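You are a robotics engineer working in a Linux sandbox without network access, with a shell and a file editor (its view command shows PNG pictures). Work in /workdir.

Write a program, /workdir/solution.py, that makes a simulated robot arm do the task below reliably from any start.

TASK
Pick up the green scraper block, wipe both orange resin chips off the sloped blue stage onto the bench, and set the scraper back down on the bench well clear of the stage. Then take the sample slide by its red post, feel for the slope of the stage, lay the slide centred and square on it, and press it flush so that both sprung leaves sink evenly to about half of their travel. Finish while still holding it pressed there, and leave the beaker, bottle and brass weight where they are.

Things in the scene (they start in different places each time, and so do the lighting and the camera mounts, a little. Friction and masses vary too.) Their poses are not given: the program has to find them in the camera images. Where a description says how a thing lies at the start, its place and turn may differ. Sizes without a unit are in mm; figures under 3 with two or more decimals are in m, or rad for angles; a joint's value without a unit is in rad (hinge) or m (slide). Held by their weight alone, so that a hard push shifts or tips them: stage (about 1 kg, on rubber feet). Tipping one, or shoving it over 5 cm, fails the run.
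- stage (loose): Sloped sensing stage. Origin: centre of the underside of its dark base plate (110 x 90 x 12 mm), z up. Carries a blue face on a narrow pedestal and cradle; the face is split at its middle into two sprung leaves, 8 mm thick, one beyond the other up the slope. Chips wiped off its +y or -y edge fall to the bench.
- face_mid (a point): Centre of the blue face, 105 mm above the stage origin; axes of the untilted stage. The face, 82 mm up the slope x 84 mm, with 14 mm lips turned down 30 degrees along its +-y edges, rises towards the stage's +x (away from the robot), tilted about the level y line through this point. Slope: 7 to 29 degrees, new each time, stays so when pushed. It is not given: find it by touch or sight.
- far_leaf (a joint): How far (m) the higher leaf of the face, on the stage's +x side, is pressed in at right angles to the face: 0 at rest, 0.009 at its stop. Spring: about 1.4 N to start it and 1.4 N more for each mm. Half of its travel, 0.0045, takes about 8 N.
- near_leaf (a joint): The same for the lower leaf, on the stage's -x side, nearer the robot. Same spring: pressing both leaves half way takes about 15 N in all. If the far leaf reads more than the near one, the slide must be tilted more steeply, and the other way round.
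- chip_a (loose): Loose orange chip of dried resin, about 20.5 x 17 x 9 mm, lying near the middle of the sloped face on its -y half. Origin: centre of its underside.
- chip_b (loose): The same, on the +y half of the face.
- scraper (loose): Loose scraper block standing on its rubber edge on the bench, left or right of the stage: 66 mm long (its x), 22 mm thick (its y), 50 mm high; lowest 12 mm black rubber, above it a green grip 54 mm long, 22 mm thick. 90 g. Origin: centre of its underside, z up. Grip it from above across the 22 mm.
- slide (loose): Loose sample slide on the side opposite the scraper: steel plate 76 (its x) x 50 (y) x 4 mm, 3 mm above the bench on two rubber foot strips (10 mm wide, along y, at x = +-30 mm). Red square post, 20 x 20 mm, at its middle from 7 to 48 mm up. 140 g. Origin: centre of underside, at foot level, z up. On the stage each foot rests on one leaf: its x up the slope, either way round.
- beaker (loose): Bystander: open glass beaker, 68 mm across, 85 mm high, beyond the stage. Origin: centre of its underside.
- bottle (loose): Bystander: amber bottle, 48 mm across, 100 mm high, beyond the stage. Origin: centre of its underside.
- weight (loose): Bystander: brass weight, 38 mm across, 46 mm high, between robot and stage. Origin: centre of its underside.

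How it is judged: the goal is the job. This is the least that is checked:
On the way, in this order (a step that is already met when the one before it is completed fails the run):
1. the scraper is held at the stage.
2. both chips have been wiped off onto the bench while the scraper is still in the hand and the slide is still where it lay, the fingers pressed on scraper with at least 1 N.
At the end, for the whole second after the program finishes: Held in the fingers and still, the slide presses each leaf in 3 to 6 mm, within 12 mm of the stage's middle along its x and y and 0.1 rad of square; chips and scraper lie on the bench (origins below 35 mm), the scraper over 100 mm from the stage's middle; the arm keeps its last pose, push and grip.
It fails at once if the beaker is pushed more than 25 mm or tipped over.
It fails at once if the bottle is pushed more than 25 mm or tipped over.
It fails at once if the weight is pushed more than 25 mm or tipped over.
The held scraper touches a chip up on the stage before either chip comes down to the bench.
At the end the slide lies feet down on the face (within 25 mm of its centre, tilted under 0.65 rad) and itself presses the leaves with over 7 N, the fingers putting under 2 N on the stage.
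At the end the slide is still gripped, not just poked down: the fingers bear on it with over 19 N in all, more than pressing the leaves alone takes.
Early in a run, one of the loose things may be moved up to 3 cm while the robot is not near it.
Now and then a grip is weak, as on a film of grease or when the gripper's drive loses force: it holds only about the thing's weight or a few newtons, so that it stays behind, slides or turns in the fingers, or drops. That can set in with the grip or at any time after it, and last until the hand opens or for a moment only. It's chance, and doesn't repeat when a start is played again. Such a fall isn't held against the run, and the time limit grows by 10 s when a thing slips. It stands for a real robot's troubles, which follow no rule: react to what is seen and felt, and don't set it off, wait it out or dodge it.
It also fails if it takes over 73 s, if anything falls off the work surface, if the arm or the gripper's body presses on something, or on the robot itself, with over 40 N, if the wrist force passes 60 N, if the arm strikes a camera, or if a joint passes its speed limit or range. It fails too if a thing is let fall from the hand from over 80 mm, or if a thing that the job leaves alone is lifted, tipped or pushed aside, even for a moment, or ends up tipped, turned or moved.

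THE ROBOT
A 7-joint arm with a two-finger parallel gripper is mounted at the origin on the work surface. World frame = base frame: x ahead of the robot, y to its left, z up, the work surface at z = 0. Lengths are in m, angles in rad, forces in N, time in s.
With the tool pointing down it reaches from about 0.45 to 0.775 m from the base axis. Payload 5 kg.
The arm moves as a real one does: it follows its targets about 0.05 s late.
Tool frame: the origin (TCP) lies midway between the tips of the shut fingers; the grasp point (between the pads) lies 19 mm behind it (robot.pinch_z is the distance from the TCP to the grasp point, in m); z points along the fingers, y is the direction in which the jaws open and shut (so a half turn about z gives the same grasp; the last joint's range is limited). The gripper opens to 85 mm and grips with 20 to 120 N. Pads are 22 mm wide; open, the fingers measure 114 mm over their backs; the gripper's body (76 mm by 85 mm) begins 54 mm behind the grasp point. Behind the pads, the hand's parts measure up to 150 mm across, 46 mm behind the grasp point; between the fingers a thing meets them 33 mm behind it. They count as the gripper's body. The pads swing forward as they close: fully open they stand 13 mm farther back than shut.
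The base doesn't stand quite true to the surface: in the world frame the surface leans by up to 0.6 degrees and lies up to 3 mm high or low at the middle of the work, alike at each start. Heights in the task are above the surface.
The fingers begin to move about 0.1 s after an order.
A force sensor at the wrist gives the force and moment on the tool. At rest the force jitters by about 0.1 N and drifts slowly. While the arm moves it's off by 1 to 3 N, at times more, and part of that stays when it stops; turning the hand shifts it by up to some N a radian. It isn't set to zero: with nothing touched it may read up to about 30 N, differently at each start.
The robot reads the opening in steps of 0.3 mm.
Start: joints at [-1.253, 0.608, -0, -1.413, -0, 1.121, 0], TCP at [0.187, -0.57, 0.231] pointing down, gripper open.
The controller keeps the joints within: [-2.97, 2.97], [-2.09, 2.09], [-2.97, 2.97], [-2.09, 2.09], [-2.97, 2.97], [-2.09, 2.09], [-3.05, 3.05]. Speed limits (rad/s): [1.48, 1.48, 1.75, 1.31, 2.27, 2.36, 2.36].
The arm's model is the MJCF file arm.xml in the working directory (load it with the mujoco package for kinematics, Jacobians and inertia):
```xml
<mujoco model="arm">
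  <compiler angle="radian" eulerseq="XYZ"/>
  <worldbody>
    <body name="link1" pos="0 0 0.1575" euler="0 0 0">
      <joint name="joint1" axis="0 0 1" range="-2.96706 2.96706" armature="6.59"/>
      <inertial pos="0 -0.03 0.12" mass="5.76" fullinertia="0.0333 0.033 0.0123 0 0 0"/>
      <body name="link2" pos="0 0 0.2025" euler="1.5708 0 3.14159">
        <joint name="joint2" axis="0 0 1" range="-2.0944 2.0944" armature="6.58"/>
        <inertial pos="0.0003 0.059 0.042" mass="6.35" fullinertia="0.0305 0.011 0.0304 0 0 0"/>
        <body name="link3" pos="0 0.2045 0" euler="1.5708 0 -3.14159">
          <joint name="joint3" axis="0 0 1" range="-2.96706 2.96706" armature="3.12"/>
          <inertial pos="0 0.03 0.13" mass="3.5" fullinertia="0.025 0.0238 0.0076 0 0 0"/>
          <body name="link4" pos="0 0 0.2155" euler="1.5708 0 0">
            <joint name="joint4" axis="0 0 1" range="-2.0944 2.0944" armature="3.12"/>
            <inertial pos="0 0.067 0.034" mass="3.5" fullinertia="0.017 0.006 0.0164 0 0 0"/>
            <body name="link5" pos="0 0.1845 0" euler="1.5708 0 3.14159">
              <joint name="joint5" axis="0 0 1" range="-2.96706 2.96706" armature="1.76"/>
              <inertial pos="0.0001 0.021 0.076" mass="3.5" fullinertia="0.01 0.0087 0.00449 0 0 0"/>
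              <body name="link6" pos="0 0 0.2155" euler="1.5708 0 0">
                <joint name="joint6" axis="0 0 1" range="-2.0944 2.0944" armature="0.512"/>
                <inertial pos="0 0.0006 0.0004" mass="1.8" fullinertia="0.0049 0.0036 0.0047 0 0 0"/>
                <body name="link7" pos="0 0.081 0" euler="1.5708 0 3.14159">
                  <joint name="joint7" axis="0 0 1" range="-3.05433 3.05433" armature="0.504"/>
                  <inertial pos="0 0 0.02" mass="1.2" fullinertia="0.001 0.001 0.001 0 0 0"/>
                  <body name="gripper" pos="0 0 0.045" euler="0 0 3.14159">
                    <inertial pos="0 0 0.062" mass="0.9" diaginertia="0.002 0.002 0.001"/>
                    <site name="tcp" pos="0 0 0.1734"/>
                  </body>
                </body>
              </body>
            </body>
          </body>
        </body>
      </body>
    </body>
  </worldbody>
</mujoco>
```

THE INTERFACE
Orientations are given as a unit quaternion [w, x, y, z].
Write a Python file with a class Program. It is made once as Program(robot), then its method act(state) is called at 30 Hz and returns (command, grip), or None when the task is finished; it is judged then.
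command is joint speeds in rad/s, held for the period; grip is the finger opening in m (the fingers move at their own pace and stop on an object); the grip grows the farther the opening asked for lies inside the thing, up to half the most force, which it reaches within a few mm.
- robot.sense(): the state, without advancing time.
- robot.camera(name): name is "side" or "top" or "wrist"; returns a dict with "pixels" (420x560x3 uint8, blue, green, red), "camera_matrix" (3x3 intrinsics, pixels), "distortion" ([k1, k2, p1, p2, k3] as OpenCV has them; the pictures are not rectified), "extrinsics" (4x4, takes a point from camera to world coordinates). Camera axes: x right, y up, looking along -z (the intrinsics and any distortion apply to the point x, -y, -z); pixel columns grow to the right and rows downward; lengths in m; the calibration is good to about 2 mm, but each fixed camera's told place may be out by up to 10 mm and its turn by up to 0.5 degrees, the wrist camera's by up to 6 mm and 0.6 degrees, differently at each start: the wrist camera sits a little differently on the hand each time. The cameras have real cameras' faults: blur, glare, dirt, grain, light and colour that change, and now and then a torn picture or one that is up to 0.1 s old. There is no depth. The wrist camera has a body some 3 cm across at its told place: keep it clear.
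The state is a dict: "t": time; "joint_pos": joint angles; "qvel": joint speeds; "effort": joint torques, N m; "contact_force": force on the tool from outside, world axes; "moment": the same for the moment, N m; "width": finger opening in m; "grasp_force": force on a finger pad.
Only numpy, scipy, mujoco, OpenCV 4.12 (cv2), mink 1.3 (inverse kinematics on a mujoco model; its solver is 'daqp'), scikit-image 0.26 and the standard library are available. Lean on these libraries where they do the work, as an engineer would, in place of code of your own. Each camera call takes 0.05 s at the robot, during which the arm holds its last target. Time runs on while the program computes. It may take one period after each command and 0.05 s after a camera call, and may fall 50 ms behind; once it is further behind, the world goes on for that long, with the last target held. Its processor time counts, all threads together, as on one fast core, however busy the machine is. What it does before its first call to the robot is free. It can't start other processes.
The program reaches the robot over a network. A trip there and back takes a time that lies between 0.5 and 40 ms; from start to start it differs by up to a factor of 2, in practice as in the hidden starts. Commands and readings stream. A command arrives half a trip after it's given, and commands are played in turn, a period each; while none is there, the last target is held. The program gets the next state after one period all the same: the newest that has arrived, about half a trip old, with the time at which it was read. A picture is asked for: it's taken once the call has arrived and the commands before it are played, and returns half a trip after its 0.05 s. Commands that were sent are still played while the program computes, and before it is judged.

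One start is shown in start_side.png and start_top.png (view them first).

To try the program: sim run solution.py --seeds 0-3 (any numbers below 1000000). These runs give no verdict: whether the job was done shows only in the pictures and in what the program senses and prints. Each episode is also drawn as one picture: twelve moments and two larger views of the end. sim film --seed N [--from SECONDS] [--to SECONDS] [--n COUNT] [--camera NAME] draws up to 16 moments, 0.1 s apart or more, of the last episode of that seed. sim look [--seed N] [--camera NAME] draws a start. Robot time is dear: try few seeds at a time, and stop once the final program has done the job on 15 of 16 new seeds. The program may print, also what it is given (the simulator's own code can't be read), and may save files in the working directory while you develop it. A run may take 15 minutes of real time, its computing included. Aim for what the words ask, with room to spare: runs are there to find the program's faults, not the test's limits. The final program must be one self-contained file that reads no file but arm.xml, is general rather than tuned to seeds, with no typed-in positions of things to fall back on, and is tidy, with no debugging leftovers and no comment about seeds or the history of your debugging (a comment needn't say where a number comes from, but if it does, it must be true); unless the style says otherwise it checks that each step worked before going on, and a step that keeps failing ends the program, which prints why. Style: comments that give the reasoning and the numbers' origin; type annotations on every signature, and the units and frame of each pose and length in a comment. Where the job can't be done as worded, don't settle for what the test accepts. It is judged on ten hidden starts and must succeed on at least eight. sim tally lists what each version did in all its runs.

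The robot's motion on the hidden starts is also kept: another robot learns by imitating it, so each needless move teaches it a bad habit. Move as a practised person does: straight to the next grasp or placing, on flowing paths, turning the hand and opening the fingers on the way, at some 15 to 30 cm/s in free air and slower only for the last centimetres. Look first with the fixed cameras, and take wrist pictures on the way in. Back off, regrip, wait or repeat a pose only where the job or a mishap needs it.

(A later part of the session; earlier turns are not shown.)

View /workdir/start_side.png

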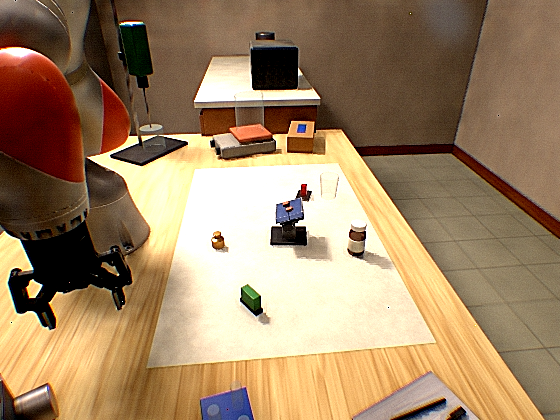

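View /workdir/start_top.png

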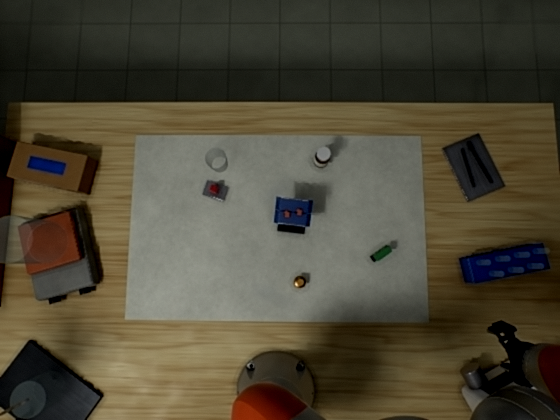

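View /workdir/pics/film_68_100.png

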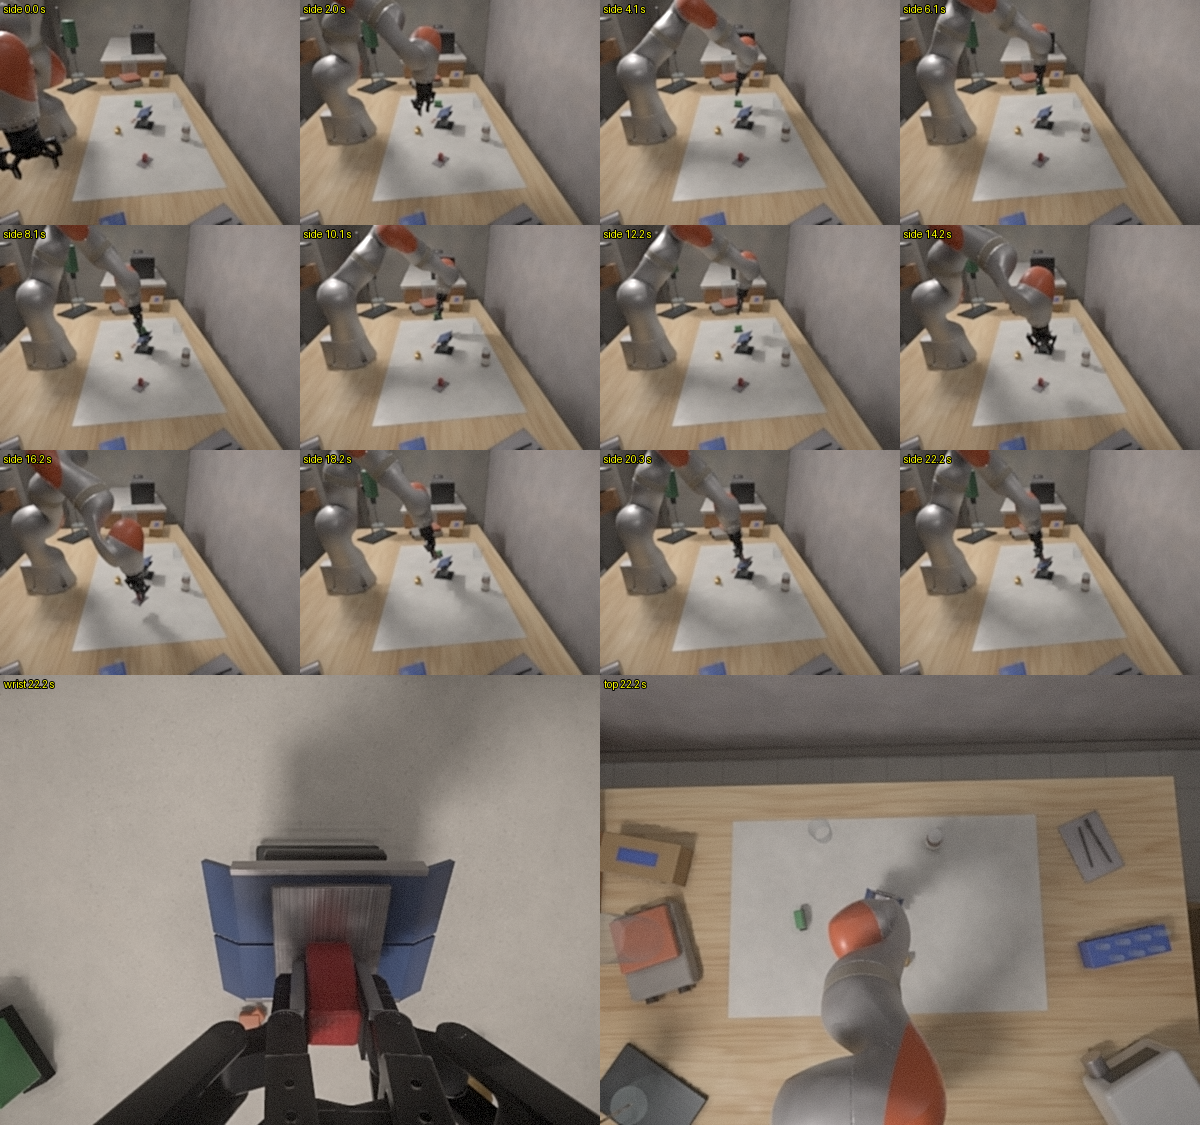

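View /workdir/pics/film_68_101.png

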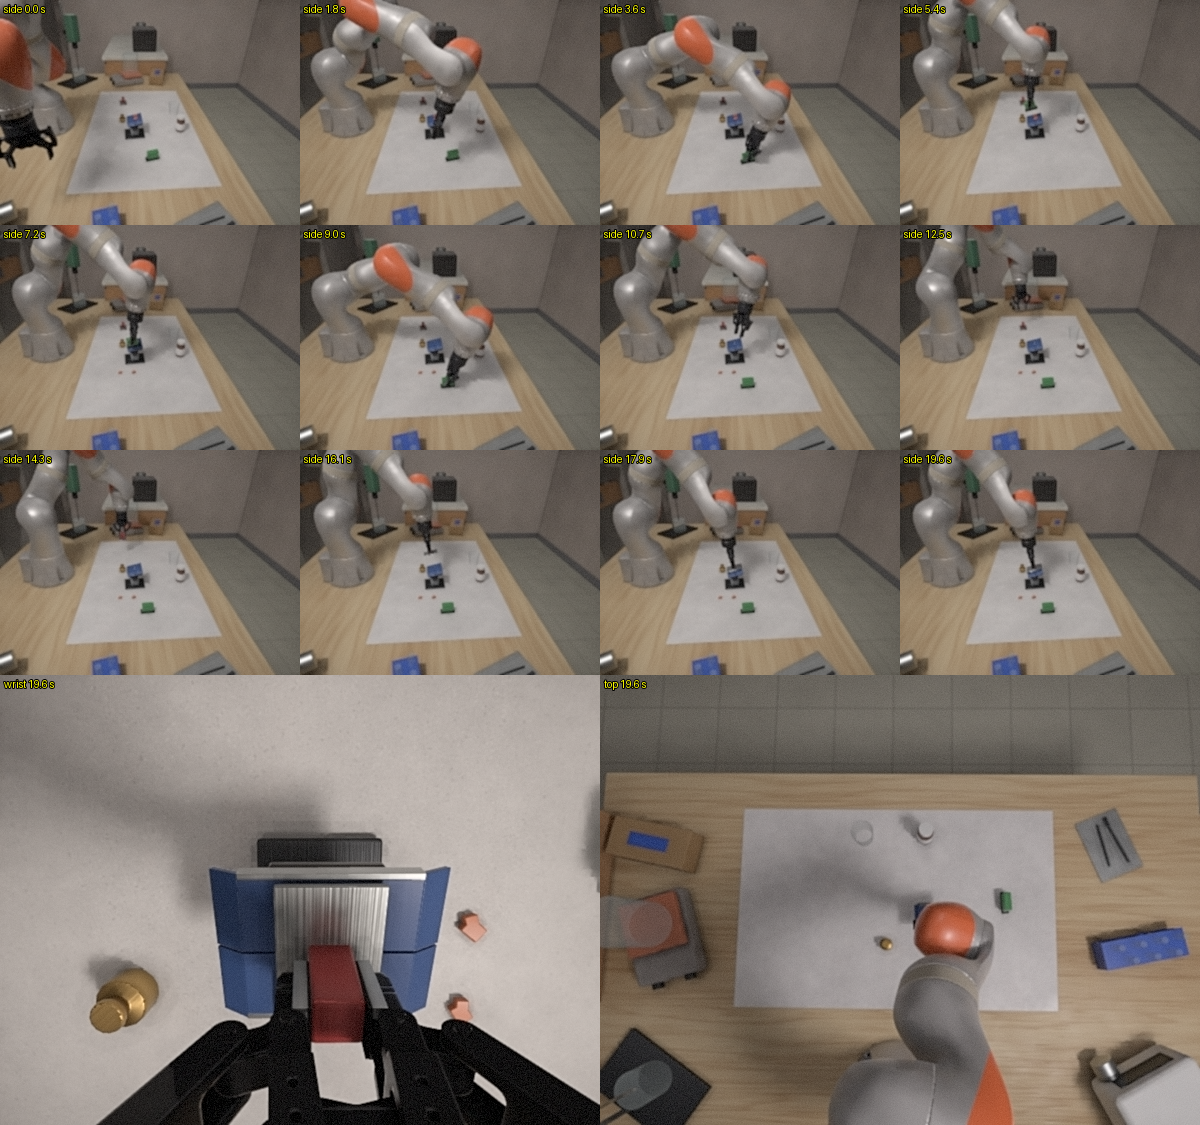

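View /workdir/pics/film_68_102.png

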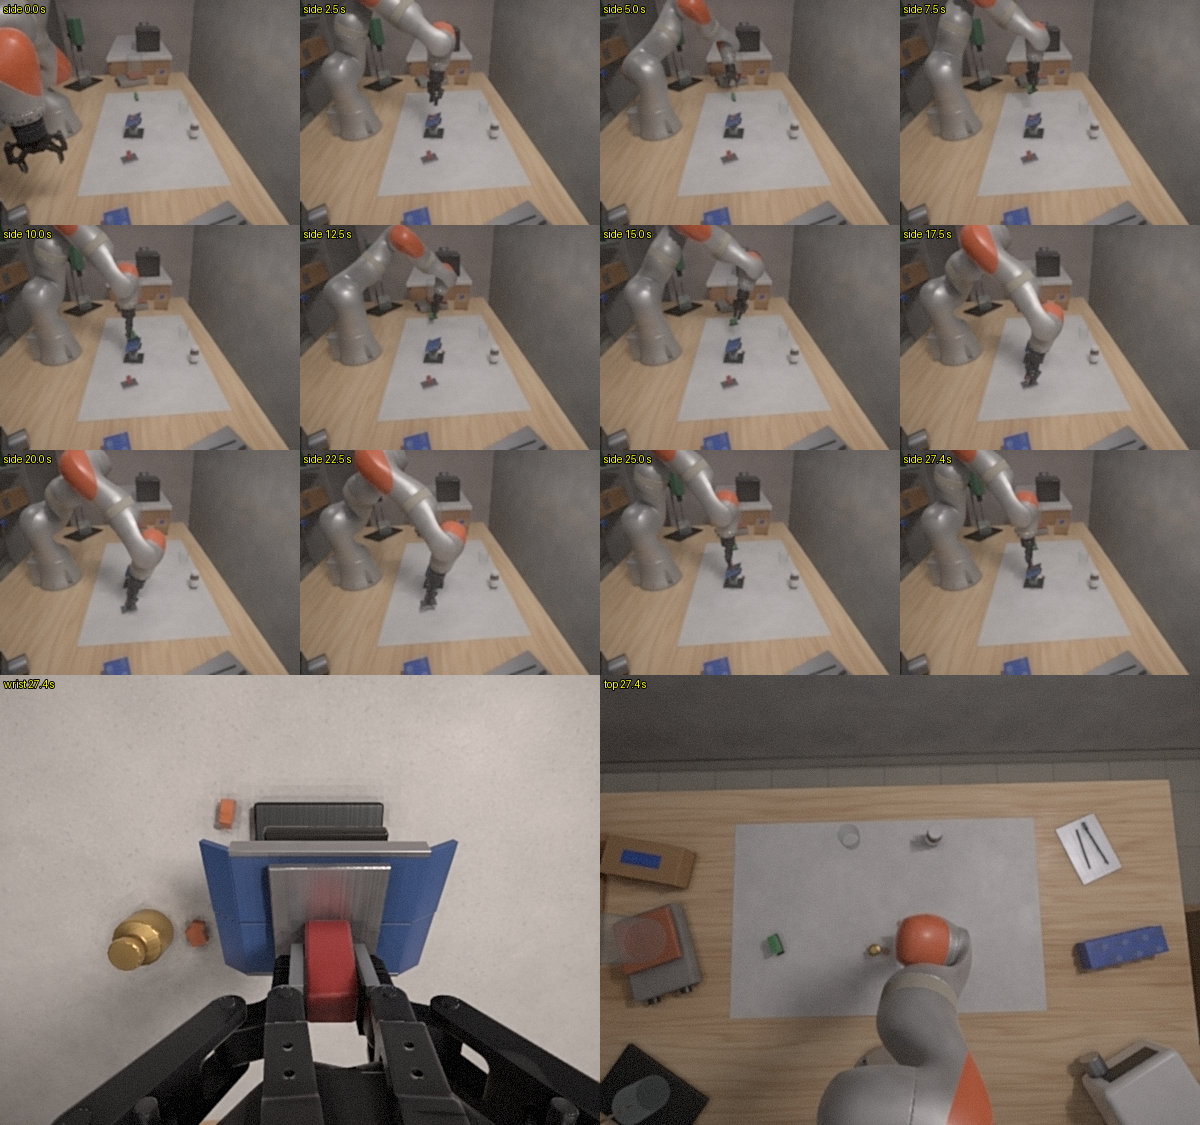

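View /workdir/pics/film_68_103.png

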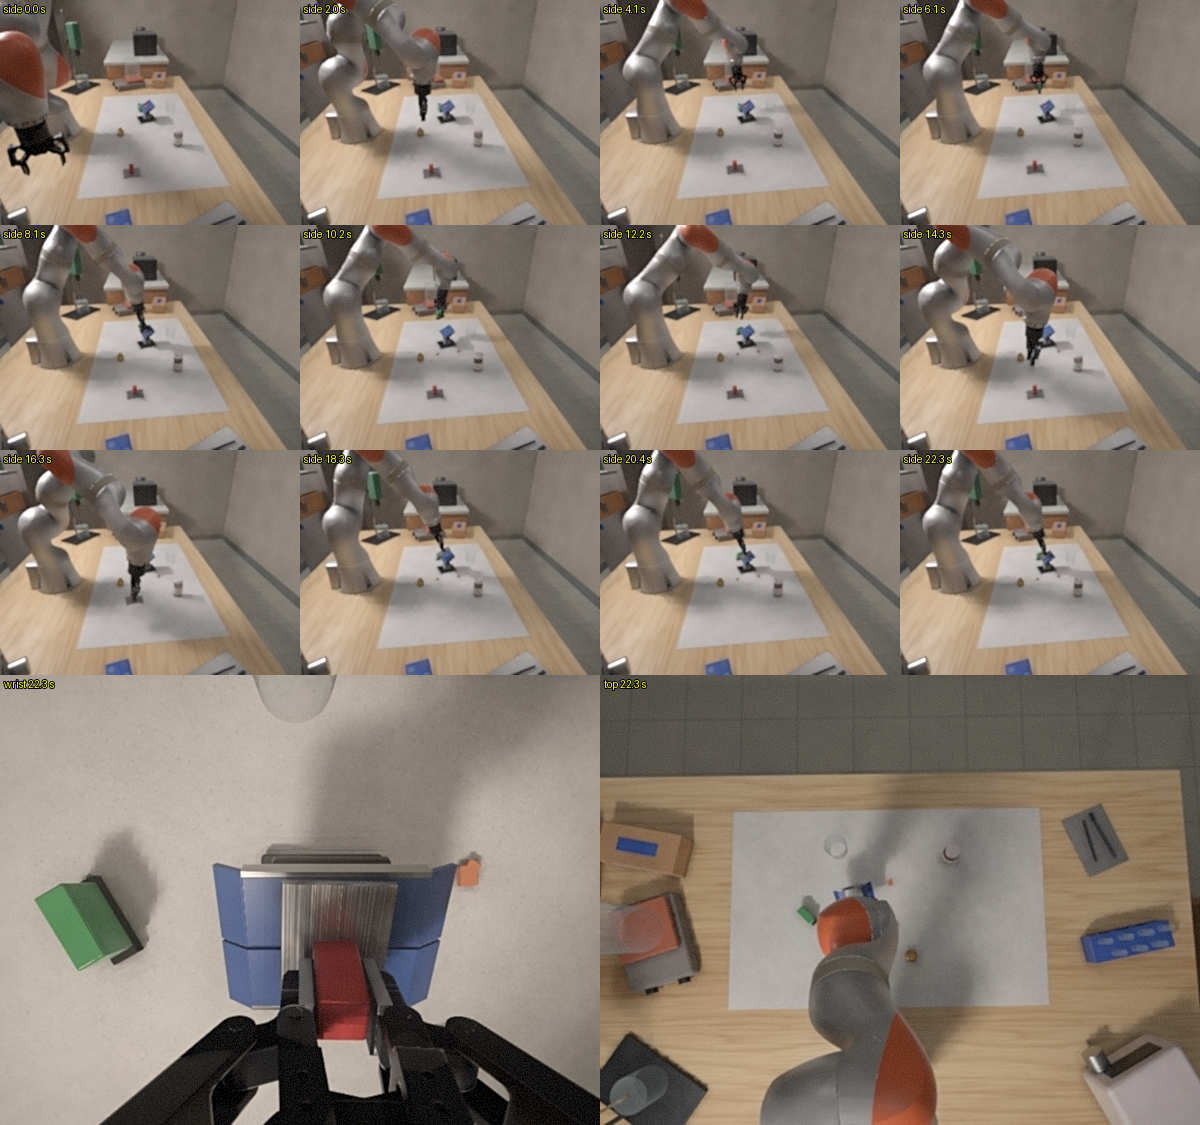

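```bash
cd /workdir && sim run solution.py --seeds 104-109; sim film --seed 100 --from 8.0 --to 11.0 --n 12 --camera wrist
```

```text
seed 104: ran (26.35 s, 0.2 s of it while the program computed)
  peaks (forces smoothed over 0.04 s; joint_speed as a share of its limit): {'wrist_N': 14.42, 'joint_speed': 0.49}
  printed:
      3.8 s: the scraper is not where it was seen
     11.1 s: the face is bare
     17.5 s: the grip on the slide has gone weak
     25.0 s: the slide is pressed with 15.1 N, the leaves 0.4 mm apart
seed 105: ran (20.88 s)
  peaks (forces smoothed over 0.04 s; joint_speed as a share of its limit): {'wrist_N': 14.13, 'joint_speed': 0.6}
  printed:
      8.1 s: the face is bare
     19.5 s: the slide is pressed with 15.0 N, the leaves 0.2 mm apart
seed 106: ran (28.27 s)
  peaks (forces smoothed over 0.04 s; joint_speed as a share of its limit): {'wrist_N': 14.58, 'joint_speed': 0.53}
  printed:
      7.3 s: the grip on the scraper has gone weak
     15.6 s: the face is bare
     26.9 s: the slide is pressed with 15.1 N, the leaves 0.1 mm apart
seed 107: ran (19.97 s)
  peaks (forces smoothed over 0.04 s; joint_speed as a share of its limit): {'wrist_N': 14.73, 'joint_speed': 0.54}
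  printed:
      7.7 s: the face is bare
     18.6 s: the slide is pressed with 14.9 N, the leaves 0.7 mm apart
seed 108: ran (20.8 s, 0.05 s of it while the program computed)
  peaks (forces smoothed over 0.04 s; joint_speed as a share of its limit): {'wrist_N': 15.29, 'joint_speed': 0.59}
  printed:
      9.4 s: the face is bare
     19.4 s: the slide is pressed with 15.1 N, the leaves 0.5 mm apart
seed 109: ran (19.77 s)
  peaks (forces smoothed over 0.04 s; joint_speed as a share of its limit): {'wrist_N': 14.06, 'joint_speed': 0.68}
  printed:
      7.2 s: the face is bare
     18.4 s: the slide is pressed with 15.1 N, the leaves 0.7 mm apart
seed 104 drawn, picture: /workdir/pics/film_74_104.png
seed 105 drawn, picture: /workdir/pics/film_74_105.png
seed 106 drawn, picture: /workdir/pics/film_74_106.png
seed 107 drawn, picture: /workdir/pics/film_74_107.png
seed 108 drawn, picture: /workdir/pics/film_74_108.png
seed 109 drawn, picture: /workdir/pics/film_74_109.png
6 run
picture: /workdir/pics/part_1_100.png
```

View /workdir/pics/part_1_100.png

View /workdir/pics/film_74_104.png

View /workdir/pics/film_74_105.png

View /workdir/pics/film_74_106.png

View /workdir/pics/film_74_107.png

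View /workdir/pics/film_74_108.png

View /workdir/pics/film_74_109.png

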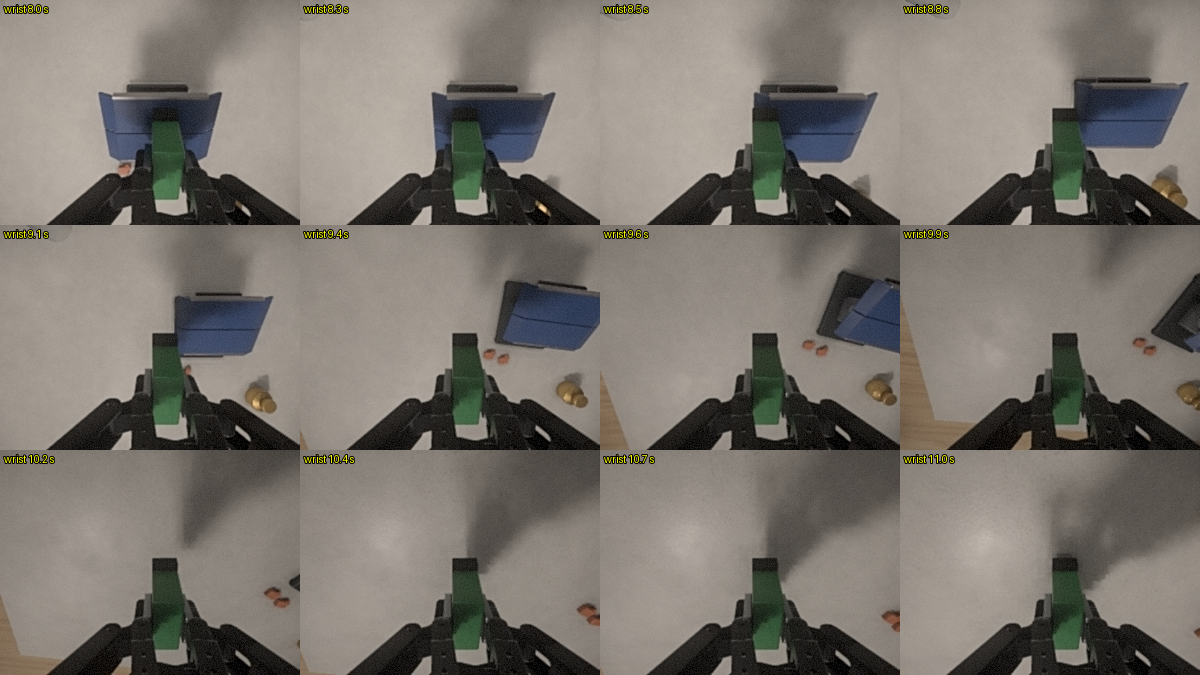

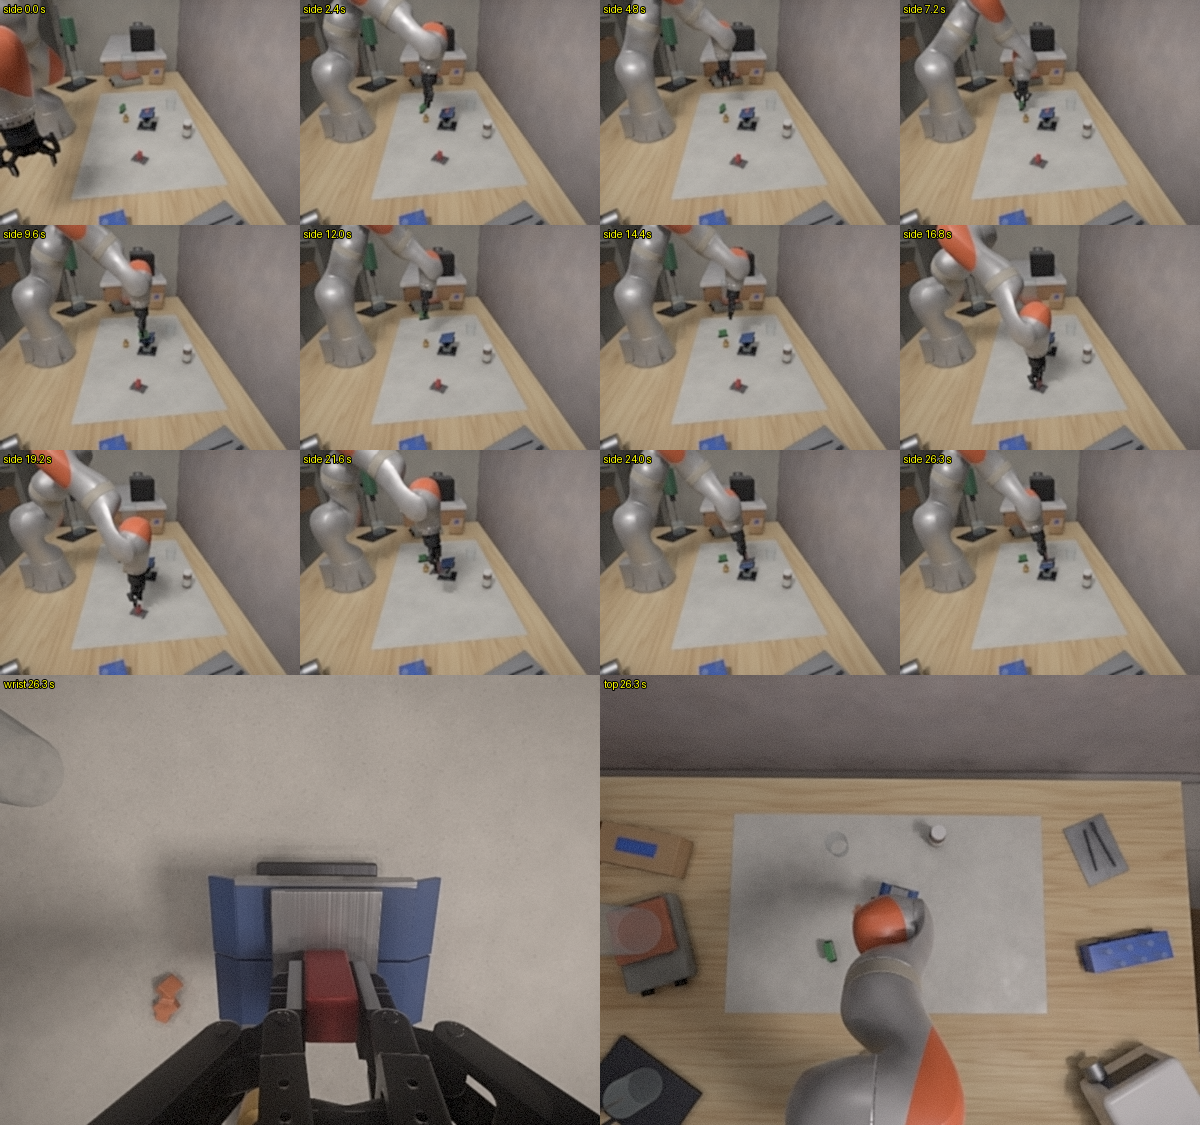

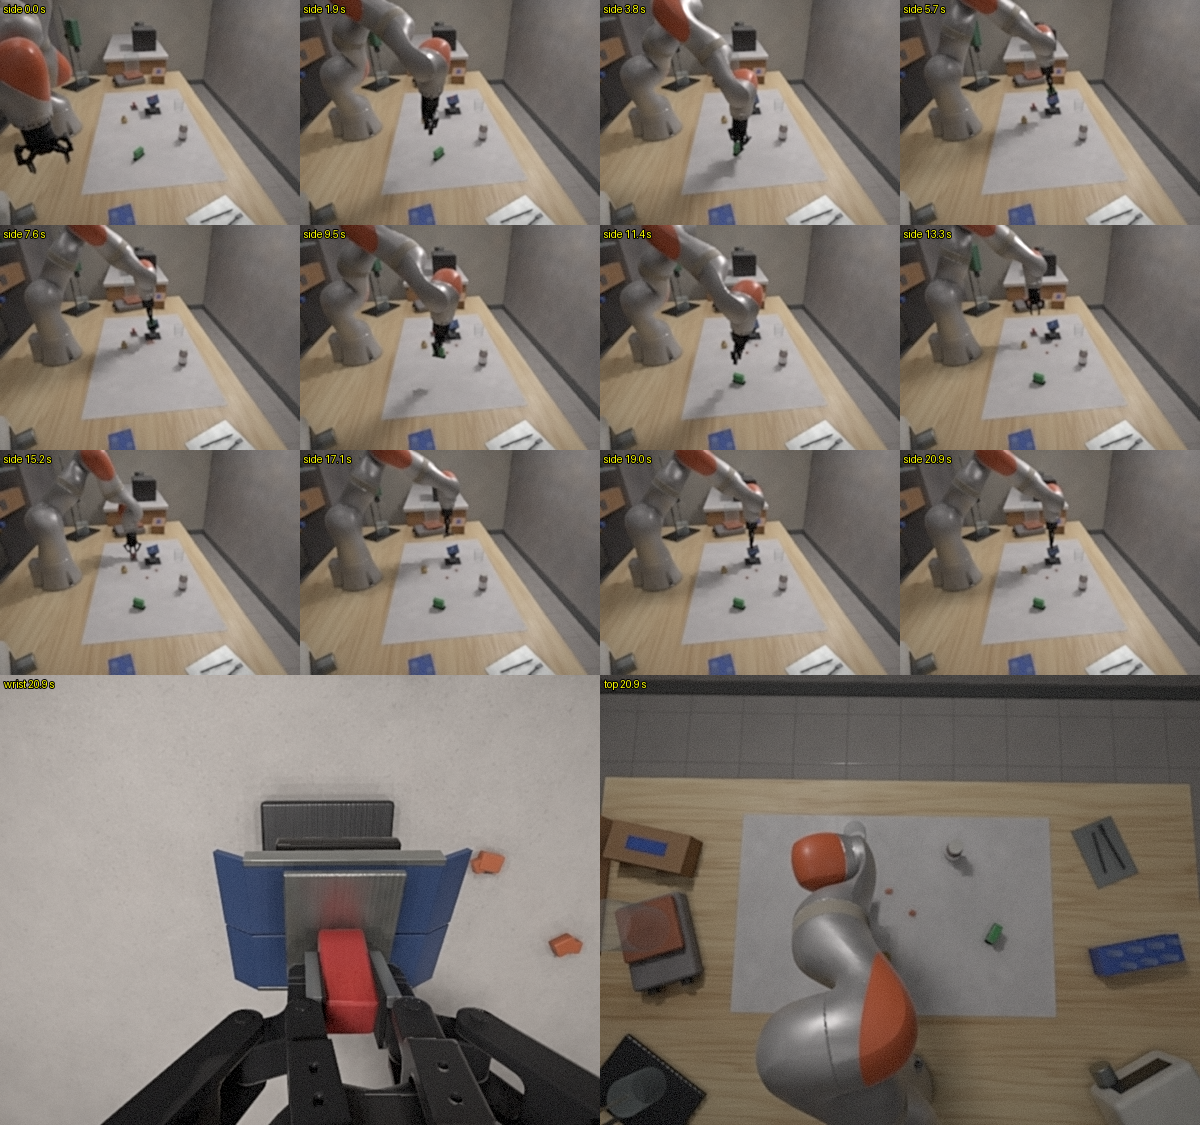

